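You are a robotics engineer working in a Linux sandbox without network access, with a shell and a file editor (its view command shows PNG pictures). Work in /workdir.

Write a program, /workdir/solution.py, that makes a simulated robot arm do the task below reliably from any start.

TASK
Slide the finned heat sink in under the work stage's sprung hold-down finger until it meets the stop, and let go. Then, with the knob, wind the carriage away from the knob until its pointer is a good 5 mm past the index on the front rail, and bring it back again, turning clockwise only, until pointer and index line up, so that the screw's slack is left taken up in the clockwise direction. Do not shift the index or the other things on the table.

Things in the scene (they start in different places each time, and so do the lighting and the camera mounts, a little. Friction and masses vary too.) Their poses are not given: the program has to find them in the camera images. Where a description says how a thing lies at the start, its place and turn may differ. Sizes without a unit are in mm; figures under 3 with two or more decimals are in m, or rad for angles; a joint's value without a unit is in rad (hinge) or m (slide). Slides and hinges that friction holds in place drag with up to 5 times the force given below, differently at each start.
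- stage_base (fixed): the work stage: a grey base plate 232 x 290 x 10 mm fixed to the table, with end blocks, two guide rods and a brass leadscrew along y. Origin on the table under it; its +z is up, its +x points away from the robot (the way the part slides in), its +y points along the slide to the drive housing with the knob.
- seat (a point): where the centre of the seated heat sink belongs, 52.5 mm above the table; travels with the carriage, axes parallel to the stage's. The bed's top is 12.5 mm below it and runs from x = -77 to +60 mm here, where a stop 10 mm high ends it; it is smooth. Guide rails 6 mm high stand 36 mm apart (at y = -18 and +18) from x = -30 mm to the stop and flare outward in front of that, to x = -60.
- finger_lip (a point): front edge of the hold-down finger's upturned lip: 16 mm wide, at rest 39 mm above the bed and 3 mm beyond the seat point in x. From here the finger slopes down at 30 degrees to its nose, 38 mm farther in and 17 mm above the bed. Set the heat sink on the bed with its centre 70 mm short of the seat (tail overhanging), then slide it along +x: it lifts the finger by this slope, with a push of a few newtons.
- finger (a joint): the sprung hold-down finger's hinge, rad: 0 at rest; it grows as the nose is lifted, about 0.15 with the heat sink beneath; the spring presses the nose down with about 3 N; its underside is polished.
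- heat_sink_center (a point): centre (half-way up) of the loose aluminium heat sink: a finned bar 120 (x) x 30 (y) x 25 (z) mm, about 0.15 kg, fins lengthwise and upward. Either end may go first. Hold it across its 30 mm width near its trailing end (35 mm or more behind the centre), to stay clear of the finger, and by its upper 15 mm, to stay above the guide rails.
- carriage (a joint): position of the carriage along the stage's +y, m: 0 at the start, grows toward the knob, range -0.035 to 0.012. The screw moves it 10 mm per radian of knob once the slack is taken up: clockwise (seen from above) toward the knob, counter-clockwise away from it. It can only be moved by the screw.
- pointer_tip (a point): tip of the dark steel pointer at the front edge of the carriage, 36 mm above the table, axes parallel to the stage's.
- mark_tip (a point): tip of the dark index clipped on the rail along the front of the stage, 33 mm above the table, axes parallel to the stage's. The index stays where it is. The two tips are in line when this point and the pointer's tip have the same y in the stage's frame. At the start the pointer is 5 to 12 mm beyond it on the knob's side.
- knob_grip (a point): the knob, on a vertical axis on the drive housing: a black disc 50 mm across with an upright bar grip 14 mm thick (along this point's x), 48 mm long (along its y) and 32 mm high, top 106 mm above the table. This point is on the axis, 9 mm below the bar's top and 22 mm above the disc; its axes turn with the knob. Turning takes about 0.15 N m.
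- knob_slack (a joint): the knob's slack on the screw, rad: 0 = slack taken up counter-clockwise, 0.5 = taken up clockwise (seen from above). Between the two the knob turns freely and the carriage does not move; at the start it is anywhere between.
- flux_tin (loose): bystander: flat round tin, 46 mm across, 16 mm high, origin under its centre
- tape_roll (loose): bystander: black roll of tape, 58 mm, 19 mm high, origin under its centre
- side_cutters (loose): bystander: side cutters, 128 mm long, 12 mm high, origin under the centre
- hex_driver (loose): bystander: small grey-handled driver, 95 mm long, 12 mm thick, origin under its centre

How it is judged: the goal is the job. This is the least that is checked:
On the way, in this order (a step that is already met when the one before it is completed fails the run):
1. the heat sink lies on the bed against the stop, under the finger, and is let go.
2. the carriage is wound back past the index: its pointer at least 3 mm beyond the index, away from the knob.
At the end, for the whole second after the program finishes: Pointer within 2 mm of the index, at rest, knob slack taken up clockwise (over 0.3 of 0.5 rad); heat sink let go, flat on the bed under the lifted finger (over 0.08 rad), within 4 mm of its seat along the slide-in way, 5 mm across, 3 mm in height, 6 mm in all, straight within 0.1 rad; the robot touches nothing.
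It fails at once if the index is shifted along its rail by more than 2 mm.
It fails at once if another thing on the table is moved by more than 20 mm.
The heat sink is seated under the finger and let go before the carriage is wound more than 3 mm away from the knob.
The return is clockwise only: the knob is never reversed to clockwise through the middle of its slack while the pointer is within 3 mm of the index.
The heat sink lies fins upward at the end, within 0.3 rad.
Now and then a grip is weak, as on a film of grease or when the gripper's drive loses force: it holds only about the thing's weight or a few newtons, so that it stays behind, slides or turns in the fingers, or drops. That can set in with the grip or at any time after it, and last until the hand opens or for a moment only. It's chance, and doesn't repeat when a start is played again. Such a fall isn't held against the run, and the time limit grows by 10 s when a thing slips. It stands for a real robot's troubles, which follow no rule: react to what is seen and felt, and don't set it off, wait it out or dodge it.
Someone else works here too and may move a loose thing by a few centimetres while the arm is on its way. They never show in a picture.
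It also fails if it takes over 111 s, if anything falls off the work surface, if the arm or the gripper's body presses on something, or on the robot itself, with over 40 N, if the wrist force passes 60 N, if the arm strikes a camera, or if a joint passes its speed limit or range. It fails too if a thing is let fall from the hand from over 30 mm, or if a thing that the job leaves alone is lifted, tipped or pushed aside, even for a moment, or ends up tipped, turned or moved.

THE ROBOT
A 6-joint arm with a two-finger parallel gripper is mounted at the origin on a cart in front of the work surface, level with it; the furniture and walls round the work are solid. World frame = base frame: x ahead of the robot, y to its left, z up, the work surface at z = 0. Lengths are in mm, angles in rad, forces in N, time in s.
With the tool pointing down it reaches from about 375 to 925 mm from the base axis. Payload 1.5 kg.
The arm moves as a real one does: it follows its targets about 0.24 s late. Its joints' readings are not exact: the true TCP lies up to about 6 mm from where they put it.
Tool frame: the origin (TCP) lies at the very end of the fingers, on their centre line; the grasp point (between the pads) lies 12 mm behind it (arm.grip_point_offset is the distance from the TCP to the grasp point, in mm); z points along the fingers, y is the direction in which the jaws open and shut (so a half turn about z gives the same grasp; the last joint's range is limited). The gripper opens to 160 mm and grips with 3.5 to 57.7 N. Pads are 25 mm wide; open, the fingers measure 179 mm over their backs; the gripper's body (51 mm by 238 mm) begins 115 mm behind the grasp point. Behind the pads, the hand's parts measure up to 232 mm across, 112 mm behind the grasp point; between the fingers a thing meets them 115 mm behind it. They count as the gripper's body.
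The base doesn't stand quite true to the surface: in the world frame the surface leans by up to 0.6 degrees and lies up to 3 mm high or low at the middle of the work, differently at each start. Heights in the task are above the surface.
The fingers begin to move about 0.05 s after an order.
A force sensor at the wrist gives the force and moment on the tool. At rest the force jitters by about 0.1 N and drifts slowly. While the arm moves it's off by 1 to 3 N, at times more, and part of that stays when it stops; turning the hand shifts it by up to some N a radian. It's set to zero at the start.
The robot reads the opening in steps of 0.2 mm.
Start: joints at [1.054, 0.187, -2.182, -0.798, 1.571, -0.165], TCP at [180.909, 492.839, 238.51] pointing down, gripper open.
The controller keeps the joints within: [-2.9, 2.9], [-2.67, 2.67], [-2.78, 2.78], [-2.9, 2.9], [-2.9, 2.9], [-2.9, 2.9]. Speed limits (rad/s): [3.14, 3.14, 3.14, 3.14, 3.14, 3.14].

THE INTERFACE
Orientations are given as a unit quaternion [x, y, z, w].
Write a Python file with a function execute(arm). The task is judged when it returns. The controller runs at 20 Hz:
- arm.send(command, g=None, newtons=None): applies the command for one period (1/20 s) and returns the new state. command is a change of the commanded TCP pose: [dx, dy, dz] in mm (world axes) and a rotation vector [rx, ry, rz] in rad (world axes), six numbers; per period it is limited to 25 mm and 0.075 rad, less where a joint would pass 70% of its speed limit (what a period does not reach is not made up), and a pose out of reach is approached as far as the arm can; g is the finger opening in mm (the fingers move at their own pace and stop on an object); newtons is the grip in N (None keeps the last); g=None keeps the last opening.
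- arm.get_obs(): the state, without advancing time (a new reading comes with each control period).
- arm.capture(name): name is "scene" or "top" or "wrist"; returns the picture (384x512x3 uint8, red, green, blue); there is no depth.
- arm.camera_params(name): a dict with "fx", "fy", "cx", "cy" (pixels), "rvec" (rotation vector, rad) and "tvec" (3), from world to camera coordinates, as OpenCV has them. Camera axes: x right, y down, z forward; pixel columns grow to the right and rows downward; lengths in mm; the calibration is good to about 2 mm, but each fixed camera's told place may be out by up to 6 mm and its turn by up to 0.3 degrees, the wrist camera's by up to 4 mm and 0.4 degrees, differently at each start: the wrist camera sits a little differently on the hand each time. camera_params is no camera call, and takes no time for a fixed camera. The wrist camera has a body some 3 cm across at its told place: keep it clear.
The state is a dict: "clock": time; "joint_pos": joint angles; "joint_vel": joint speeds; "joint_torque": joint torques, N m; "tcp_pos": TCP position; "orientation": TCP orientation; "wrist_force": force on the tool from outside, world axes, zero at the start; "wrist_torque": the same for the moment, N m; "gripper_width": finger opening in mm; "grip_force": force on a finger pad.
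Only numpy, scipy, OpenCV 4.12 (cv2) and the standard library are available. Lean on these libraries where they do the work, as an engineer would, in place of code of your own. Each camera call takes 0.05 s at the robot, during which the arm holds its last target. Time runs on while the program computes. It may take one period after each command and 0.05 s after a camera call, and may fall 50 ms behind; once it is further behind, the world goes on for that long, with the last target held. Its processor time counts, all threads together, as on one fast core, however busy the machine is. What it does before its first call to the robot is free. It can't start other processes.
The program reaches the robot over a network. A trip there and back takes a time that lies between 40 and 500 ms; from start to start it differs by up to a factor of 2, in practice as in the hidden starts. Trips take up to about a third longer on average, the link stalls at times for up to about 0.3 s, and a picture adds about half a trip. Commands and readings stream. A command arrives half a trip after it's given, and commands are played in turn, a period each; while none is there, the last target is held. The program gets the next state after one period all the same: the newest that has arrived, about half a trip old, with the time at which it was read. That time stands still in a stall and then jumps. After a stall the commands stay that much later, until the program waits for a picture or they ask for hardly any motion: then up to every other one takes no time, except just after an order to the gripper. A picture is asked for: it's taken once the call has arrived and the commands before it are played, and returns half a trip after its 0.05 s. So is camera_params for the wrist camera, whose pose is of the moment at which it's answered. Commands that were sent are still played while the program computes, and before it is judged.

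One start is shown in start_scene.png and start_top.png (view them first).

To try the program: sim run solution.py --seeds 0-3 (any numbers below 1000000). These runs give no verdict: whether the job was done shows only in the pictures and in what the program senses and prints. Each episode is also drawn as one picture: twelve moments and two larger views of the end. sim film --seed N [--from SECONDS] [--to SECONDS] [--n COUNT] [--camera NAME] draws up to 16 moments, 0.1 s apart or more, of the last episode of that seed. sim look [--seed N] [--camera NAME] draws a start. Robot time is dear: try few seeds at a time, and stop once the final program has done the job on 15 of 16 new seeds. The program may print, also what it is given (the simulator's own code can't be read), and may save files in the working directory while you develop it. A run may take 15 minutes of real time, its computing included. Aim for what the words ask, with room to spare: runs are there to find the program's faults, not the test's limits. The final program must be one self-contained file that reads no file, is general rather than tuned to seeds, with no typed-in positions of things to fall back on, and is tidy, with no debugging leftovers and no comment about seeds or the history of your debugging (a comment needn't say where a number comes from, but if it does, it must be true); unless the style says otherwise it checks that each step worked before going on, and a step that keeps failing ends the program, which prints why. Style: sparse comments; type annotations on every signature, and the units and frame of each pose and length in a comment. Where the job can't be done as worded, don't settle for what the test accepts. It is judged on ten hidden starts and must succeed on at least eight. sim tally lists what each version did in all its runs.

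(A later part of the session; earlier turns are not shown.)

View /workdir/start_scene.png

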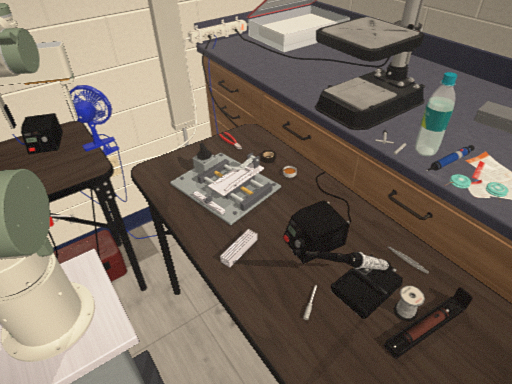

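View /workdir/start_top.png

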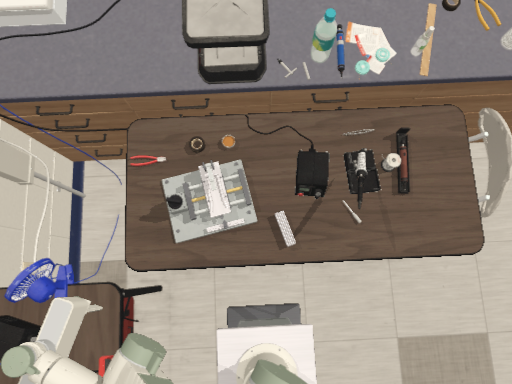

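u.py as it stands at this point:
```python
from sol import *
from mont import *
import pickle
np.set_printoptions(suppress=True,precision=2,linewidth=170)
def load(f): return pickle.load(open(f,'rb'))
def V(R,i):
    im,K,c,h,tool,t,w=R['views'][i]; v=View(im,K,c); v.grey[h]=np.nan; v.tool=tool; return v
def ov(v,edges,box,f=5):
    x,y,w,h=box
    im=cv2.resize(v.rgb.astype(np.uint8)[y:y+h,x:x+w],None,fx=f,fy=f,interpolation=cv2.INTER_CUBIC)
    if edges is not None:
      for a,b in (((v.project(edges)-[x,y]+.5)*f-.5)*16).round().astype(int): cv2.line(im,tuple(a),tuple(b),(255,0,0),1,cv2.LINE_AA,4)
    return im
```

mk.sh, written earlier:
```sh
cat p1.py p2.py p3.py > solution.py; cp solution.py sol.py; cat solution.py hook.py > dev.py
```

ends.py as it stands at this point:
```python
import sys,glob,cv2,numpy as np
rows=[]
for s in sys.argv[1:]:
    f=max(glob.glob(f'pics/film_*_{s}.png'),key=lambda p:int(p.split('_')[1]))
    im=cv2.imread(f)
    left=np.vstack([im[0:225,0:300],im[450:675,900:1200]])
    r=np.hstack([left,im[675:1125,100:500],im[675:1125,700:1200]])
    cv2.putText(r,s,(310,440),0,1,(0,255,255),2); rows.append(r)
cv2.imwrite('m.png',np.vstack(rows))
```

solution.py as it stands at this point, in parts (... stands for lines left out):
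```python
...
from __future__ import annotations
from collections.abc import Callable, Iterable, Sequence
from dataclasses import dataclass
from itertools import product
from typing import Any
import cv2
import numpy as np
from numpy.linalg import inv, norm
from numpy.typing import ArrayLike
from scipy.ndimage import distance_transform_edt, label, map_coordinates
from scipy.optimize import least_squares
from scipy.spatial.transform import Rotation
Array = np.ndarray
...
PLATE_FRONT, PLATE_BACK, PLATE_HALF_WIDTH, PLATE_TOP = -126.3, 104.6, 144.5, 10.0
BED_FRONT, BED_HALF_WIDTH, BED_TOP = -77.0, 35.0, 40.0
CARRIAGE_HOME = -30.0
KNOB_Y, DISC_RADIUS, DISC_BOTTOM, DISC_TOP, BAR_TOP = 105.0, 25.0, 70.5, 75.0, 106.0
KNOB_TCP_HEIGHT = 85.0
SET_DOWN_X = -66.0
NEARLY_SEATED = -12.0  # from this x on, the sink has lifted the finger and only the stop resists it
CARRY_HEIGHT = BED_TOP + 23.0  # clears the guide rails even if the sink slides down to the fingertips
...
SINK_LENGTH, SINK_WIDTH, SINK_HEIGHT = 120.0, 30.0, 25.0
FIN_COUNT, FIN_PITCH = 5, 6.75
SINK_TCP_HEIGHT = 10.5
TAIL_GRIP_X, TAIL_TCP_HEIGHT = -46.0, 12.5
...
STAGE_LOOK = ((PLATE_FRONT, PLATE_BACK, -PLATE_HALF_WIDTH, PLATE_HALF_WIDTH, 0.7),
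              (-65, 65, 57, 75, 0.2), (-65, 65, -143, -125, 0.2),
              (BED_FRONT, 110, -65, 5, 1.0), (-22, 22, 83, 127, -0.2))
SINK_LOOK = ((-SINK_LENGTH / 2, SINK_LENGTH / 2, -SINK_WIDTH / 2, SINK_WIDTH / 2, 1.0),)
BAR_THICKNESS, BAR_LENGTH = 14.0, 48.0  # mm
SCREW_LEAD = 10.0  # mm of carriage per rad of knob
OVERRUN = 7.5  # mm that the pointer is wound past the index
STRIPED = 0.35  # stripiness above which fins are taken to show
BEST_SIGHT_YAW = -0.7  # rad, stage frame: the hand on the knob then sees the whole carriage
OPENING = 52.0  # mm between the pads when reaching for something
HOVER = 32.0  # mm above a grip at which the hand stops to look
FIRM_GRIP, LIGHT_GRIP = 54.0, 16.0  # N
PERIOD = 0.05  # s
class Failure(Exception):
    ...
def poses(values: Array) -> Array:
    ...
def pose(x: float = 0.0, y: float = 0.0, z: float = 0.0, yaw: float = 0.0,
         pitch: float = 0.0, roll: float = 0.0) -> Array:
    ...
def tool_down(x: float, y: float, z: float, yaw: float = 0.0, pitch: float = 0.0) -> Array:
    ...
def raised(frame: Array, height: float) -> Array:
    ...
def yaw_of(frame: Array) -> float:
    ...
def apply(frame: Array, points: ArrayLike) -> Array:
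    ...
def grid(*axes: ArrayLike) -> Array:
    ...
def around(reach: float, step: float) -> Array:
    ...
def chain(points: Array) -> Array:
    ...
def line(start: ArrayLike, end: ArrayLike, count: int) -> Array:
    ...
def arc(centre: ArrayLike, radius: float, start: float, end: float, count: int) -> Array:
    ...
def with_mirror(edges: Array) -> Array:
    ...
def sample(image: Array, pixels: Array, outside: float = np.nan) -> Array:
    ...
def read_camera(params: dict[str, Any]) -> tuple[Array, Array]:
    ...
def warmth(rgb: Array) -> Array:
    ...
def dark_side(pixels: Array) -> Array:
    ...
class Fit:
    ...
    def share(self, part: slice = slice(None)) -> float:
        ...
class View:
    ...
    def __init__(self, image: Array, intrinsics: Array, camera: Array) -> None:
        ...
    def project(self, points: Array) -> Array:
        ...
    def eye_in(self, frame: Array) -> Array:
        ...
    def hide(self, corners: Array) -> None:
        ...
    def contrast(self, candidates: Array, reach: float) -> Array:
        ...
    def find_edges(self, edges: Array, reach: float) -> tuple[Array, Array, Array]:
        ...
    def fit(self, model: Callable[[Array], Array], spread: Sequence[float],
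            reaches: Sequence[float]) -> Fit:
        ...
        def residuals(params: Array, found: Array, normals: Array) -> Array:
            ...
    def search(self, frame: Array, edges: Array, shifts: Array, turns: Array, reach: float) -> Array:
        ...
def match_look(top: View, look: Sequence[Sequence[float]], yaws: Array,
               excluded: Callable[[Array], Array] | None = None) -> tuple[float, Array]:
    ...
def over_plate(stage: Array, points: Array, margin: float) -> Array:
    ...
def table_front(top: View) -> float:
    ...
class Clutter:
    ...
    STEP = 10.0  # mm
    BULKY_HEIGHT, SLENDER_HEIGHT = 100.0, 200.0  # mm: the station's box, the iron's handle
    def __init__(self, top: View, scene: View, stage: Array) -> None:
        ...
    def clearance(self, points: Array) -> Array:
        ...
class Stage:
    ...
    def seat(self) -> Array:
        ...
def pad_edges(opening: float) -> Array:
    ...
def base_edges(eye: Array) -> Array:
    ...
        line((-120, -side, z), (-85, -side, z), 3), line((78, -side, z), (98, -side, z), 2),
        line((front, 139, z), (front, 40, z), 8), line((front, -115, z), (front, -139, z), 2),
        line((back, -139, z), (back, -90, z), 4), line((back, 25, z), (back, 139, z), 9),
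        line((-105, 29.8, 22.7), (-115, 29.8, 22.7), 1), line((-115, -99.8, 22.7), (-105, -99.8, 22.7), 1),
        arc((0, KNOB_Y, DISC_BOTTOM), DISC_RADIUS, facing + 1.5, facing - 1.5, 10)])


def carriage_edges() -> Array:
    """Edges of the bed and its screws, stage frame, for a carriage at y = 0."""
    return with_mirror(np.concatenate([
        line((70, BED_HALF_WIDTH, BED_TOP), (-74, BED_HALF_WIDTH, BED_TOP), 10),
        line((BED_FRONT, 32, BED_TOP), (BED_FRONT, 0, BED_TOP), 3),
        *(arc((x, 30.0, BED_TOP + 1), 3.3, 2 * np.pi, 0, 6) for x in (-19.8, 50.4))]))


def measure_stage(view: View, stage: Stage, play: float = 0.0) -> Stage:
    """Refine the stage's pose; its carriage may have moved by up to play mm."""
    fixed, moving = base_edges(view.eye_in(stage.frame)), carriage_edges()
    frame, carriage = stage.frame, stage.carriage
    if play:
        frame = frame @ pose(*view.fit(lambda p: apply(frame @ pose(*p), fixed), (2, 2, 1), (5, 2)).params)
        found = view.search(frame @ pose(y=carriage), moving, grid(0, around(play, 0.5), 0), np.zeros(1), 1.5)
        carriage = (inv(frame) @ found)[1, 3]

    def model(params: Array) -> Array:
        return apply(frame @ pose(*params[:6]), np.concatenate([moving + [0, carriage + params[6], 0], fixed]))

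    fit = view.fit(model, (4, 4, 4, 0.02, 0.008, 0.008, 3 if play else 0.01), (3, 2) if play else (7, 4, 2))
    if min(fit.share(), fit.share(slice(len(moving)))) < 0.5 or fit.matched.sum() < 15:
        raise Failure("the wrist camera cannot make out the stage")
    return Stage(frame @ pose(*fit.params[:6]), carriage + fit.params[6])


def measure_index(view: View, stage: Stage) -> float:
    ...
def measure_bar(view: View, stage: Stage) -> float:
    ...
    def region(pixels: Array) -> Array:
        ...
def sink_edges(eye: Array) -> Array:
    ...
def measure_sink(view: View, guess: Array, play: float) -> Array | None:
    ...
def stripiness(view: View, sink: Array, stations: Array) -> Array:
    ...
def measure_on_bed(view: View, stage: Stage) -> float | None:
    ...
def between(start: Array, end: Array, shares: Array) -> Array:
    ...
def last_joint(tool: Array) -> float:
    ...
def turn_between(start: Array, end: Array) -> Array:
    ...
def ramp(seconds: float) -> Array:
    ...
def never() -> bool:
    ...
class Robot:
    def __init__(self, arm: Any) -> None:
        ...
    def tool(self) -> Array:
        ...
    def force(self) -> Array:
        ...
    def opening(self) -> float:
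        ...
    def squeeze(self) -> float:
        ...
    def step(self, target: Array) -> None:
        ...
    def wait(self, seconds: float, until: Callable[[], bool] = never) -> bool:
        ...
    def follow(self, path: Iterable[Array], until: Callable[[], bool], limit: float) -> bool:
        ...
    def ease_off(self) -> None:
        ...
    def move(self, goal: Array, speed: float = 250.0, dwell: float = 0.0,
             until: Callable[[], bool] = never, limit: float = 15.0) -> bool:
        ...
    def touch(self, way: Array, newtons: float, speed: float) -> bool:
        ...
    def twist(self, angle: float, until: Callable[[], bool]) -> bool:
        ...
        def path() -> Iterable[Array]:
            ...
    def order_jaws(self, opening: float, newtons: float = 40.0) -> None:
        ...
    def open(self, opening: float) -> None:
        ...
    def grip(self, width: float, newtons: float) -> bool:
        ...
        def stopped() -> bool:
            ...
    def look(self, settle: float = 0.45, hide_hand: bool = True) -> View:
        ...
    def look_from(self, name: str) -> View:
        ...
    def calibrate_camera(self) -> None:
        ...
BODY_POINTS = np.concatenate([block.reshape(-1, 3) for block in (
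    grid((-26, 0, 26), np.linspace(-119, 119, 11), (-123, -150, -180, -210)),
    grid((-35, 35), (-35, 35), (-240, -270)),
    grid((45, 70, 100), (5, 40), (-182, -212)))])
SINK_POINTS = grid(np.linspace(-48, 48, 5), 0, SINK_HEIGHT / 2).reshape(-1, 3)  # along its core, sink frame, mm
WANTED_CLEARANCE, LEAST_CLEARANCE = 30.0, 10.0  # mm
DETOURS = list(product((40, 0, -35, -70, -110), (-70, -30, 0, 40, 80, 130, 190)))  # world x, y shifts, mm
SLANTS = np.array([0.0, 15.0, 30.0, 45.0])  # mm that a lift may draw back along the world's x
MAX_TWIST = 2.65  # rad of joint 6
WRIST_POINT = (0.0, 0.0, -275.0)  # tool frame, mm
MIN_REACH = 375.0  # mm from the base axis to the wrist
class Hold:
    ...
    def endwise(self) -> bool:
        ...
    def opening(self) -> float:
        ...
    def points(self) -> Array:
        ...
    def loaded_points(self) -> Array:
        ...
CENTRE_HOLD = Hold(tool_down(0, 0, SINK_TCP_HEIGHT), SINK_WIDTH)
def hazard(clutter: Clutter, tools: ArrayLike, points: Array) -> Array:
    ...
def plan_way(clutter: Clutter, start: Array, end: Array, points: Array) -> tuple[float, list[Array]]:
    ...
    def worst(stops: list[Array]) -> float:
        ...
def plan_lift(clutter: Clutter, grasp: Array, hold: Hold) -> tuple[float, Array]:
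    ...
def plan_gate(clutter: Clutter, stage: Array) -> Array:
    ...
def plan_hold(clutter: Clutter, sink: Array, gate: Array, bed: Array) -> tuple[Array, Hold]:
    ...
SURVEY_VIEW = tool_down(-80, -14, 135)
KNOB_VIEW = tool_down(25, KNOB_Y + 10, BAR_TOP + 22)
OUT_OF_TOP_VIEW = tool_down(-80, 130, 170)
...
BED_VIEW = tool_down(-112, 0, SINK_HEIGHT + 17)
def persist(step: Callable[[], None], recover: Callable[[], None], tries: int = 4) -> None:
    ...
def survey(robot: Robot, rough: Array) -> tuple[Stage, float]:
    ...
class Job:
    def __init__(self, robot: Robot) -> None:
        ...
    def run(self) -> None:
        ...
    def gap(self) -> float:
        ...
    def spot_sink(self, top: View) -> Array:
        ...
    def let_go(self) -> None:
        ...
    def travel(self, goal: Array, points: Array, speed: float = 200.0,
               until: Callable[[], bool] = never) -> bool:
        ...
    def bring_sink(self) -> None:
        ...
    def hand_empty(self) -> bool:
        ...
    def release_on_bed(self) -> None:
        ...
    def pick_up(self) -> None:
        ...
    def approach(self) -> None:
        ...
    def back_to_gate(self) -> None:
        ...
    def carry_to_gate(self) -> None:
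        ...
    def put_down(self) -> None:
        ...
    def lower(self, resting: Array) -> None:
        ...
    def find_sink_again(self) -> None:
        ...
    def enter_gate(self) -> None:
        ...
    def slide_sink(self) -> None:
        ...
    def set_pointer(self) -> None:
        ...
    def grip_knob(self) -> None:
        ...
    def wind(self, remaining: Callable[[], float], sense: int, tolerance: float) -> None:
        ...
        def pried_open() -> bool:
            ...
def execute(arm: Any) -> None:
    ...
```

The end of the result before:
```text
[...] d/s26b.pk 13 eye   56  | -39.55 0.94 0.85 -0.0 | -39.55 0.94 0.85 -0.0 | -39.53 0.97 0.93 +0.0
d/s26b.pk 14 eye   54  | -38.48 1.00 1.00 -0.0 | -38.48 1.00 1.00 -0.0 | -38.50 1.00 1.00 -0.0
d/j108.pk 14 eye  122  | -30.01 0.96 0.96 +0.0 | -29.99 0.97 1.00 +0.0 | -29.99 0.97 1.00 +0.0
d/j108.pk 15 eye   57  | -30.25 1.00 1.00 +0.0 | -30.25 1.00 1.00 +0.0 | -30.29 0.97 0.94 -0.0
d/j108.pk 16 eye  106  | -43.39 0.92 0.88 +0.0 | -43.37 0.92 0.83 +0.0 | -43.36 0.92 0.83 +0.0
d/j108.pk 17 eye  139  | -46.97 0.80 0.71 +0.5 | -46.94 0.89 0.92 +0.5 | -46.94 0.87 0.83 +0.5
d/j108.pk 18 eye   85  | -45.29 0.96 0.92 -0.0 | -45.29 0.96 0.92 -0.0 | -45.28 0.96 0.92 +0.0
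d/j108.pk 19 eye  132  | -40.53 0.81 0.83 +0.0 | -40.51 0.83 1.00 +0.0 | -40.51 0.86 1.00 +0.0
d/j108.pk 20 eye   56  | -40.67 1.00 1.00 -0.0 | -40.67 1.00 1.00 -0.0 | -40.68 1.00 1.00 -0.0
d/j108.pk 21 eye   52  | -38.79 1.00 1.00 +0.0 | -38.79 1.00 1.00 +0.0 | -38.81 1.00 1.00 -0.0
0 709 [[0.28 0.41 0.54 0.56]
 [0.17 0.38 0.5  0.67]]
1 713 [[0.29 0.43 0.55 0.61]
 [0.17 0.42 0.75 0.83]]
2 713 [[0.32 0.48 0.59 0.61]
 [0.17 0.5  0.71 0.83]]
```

```bash
cd /workdir && python3 - <<'E'
s=open('p1.py').read()
a=s.index('def carriage_edges'); b=s.index('def measure_stage')
s=s[:a]+'''def carriage_edges(eye_y: float = 0.0) -> Array:
    """Edges of the bed and its screws as seen from eye_y (mm), stage frame, for a carriage at y = 0."""
    rim = with_mirror(np.concatenate([line((70, BED_HALF_WIDTH, BED_TOP), (-74, BED_HALF_WIDTH, BED_TOP), 10),
                                      line((BED_FRONT, 32, BED_TOP), (BED_FRONT, 0, BED_TOP), 3)]))
    # From far out on the knob's side, the seated sink hides the other side's screws.
    screws = product((-19.8, 50.4), (30.0, -30.0) if eye_y < 100 else (30.0,))
    return np.concatenate([rim, *(arc((x, y, BED_TOP + 1), 3.3, 2 * np.pi, 0, 6) for x, y in screws)])


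'''+s[b:]
s=s.replace("base_edges(view.eye_in(stage.frame)), carriage_edges()","base_edges(view.eye_in(stage.frame)), carriage_edges(view.eye_in(stage.seat())[1])")
s=s.replace("(3, 2) if play else (7, 4, 2)","(3, 2, 1) if play else (7, 4, 2)")
open('p1.py','w').write(s)
E
sh mk.sh; awk 'length>120' solution.py
cat > t10.py <<'E'
from u import *
import glob,v15
fits=[]; _f=View.fit
def fit(s,m,*a): r=_f(s,m,*a); fits.append(r); return r
View.fit=fit
for f in sorted(glob.glob('d/r*.pk')):
    R=load(f)
    if len(R['views'])<10: continue
    s,rough=match_look(V(R,0),STAGE_LOOK,around(.6,.06)); v=V(R,3)
    e=np.concatenate([base_edges(v.eye_in(rough)),carriage_edges()+[0,-30,0]])
    st=measure_stage(v,Stage(v.search(rough,e,grid(around(30,3),around(30,3),0),around(.06,.03),4))); o=[];b=[]
    for i in range(3,len(R['views'])):
        v=V(R,i); t=(inv(st.frame)@v.tool)[:3,3]
        if t[1]<-60 or norm(v.camera[:3,3]-v.tool[:3,3])>400: continue
        try: old=v15.measure_stage(v,st,22)
        except v15.Failure: old=None
        st=measure_stage(v,st,22); r=fits[-1]; n=len(r.matched)-50
        o.append((r.share(),r.share(slice(n)),r.matched.sum(),-norm((old.seat()-st.seat())[:3,3]) if old else 0))
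        if t[0]<-100 and t[2]<100: b.append((measure_on_bed(v,st),v15.measure_on_bed(v,old)))
    print(f,np.min(o,0),b,round(st.carriage-measure_index(v,st),2) if t[1]<50 else '')
E
python3 t10.py
```

```text
undefined set() unused {'Iterable', 'Any', 'Array', 'execute', 'ArrayLike', 'annotations', 'Sequence', 'Callable'}
d/r1278.pk [ 0.93  0.91 57.   -0.1 ] [(-64.0, -64.0), (0.0, 0.0)] 0.36
d/r1890.pk [ 0.95  0.91 56.   -0.34] [(-64.0, -63.0), (0.0, 0.0)] 0.01
d/r3359.pk [ 0.94  0.88 54.   -0.26] [(-63.0, -63.0), (-2.0, -2.0)] 0.55
d/r4600.pk [ 0.94  0.89 44.   -0.35] [(-67.0, -67.0)] 0.13
d/r4777.pk [ 0.95  0.91 57.   -0.18] [(-65.0, -65.0), (0.0, 0.0)] 0.19
d/r5177.pk [ 0.92  0.88 54.   -0.19] [(-65.0, -64.0), (0.0, 0.0)] 0.41
d/r5615.pk [ 0.95  0.91 58.   -0.35] [(-63.0, -64.0), (0.0, 0.0)] -0.14
d/r6738.pk [ 0.95  0.91 58.   -0.16] [(-64.0, -64.0), (0.0, 0.0)] 0.24
d/r682.pk [ 0.93  0.86 58.   -0.18] [(-63.0, -63.0), (0.0, 0.0)] 0.43
d/r7156.pk [ 0.9   0.84 52.   -0.29] [(-66.0, -66.0), (-4.0, -4.0)] -0.16
d/r8535.pk [ 0.89  0.83 47.   -0.13] [(-63.0, -63.0), (0.0, 0.0)] 
d/r8816.pk [ 0.83  0.74 56.   -0.23] [(-64.0, -64.0), (-64.0, -64.0), (0.0, 0.0)] -0.01
d/r8852.pk [ 0.91  0.79 55.   -0.32] [(-65.0, -65.0), (0.0, 0.0), (-2.0, -2.0)] -0.07
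d/r9437.pk [ 0.93  0.87 57.   -0.47] [(-65.0, -65.0), (0.0, 0.0)] -0.08
d/r9924.pk [ 0.89  0.79 56.   -0.48] [(-65.0, -65.0), (0.0, 0.0)] 0.63
```

```bash
cd /workdir && sim run solution.py --seeds 211,300-302 && python3 ends.py 211 300 301 302
```

View /workdir/m.png

```text
seed 211: ran (59.14 s, 0.78 s of it while the program computed)
  peaks (forces smoothed over 0.04 s; joint_speed as a share of its limit): {'wrist_N': 25.42, 'joint_speed': 0.45}; upsets: ['heat_sink was moved 22 mm at 6.8 s']
  printed:
    Done: heat sink seated, pointer -0.3 mm from the index
seed 300: ran (54.92 s, 0.75 s of it while the program computed)
  peaks (forces smoothed over 0.04 s; joint_speed as a share of its limit): {'wrist_N': 25.17, 'joint_speed': 0.48}; upsets: ['heat_sink was moved 15 mm at 5.5 s']
  printed:
    Done: heat sink seated, pointer +0.4 mm from the index
seed 301: ran (58.63 s, 0.8 s of it while the program computed)
  peaks (forces smoothed over 0.04 s; joint_speed as a share of its limit): {'wrist_N': 14.21, 'joint_speed': 0.46}; upsets: ['heat_sink was moved 23 mm at 6.1 s']
  printed:
    Done: heat sink seated, pointer -0.1 mm from the index
seed 302: ran (56.44 s, 0.78 s of it while the program computed)
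  peaks (forces smoothed over 0.04 s; joint_speed as a share of its limit): {'wrist_N': 29.68, 'joint_speed': 0.45}; upsets: ['heat_sink was moved 35 mm at 5.6 s']
  printed:
    Done: heat sink seated, pointer +0.2 mm from the index
seed 211 drawn, picture: /workdir/pics/film_57_211.png
seed 300 drawn, picture: /workdir/pics/film_57_300.png
seed 301 drawn, picture: /workdir/pics/film_57_301.png
seed 302 drawn, picture: /workdir/pics/film_57_302.png
4 run
```

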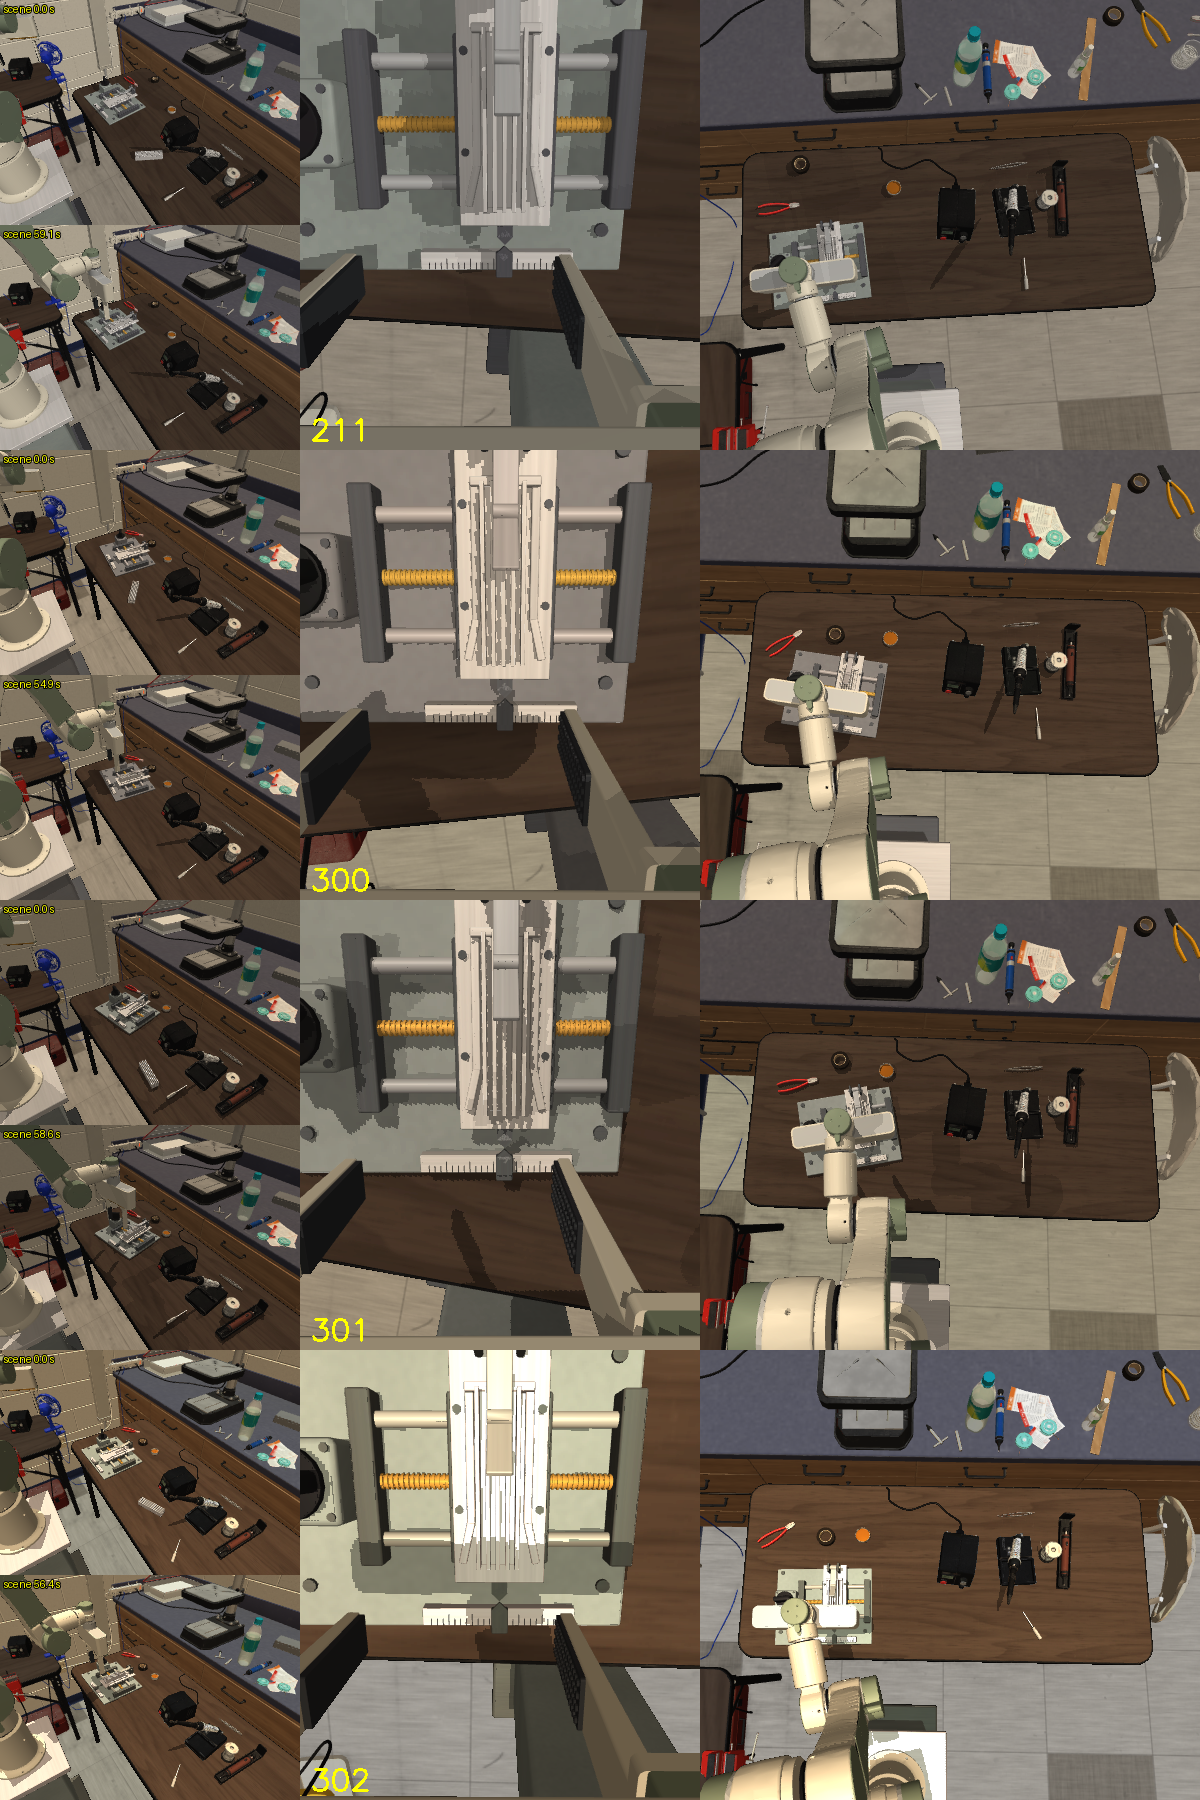

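```bash
cd /workdir && sim tally | tail -1; sim run solution.py --seeds 303-306 && python3 ends.py 303 304 305 306
cat > zoom.py <<'E'
import sys,glob,cv2,numpy as np
o=[]
for s in sys.argv[1:]:
    f=max(glob.glob(f'pics/film_*_{s}.png'),key=lambda p:int(p.split('_')[1]))
    r=cv2.resize(cv2.imread(f)[685:965,245:365],None,fx=3.3,fy=3.3,interpolation=cv2.INTER_CUBIC); cv2.putText(r,s,(5,30),0,1,(0,0,255),2); o.append(r)
cv2.imwrite('m1.png',np.hstack(o))
E
python3 zoom.py 211 300 301 302
```

View /workdir/m1.png

View /workdir/m.png

```text
version 19, solution.py as it stands: 4 runs, on seeds 211,300-302; peak wrist force 30 N, highest fall 0 mm, largest shift of a thing to be left alone 0 mm
seed 303: ran (71.69 s, 1.1 s of it while the program computed)
  peaks (forces smoothed over 0.04 s; joint_speed as a share of its limit): {'wrist_N': 26.06, 'joint_speed': 0.48}
  printed:
    Done: heat sink seated, pointer -0.2 mm from the index
seed 304: ran (54.22 s, 0.72 s of it while the program computed)
  peaks (forces smoothed over 0.04 s; joint_speed as a share of its limit): {'wrist_N': 24.45, 'joint_speed': 0.46}
  printed:
    Done: heat sink seated, pointer -0.2 mm from the index
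seed 305: ran (65.46 s, 1.24 s of it while the program computed)
  peaks (forces smoothed over 0.04 s; joint_speed as a share of its limit): {'wrist_N': 34.7, 'joint_speed': 0.63}; upsets: ['heat_sink was moved 32 mm at 6.5 s']
  printed:
    Done: heat sink seated, pointer +0.2 mm from the index
seed 306: ran (95.23 s, 1.53 s of it while the program computed)
  peaks (forces smoothed over 0.04 s; joint_speed as a share of its limit): {'wrist_N': 22.87, 'joint_speed': 0.49}; upsets: ['heat_sink was moved 31 mm at 6.3 s']
  printed:
    Trying again: the heat sink is not firm in the hand
    Trying again: the heat sink is not firm in the hand
    Done: heat sink seated, pointer +0.2 mm from the index
seed 303 drawn, picture: /workdir/pics/film_61_303.png
seed 304 drawn, picture: /workdir/pics/film_61_304.png
seed 305 drawn, picture: /workdir/pics/film_61_305.png
seed 306 drawn, picture: /workdir/pics/film_61_306.png
4 run
```

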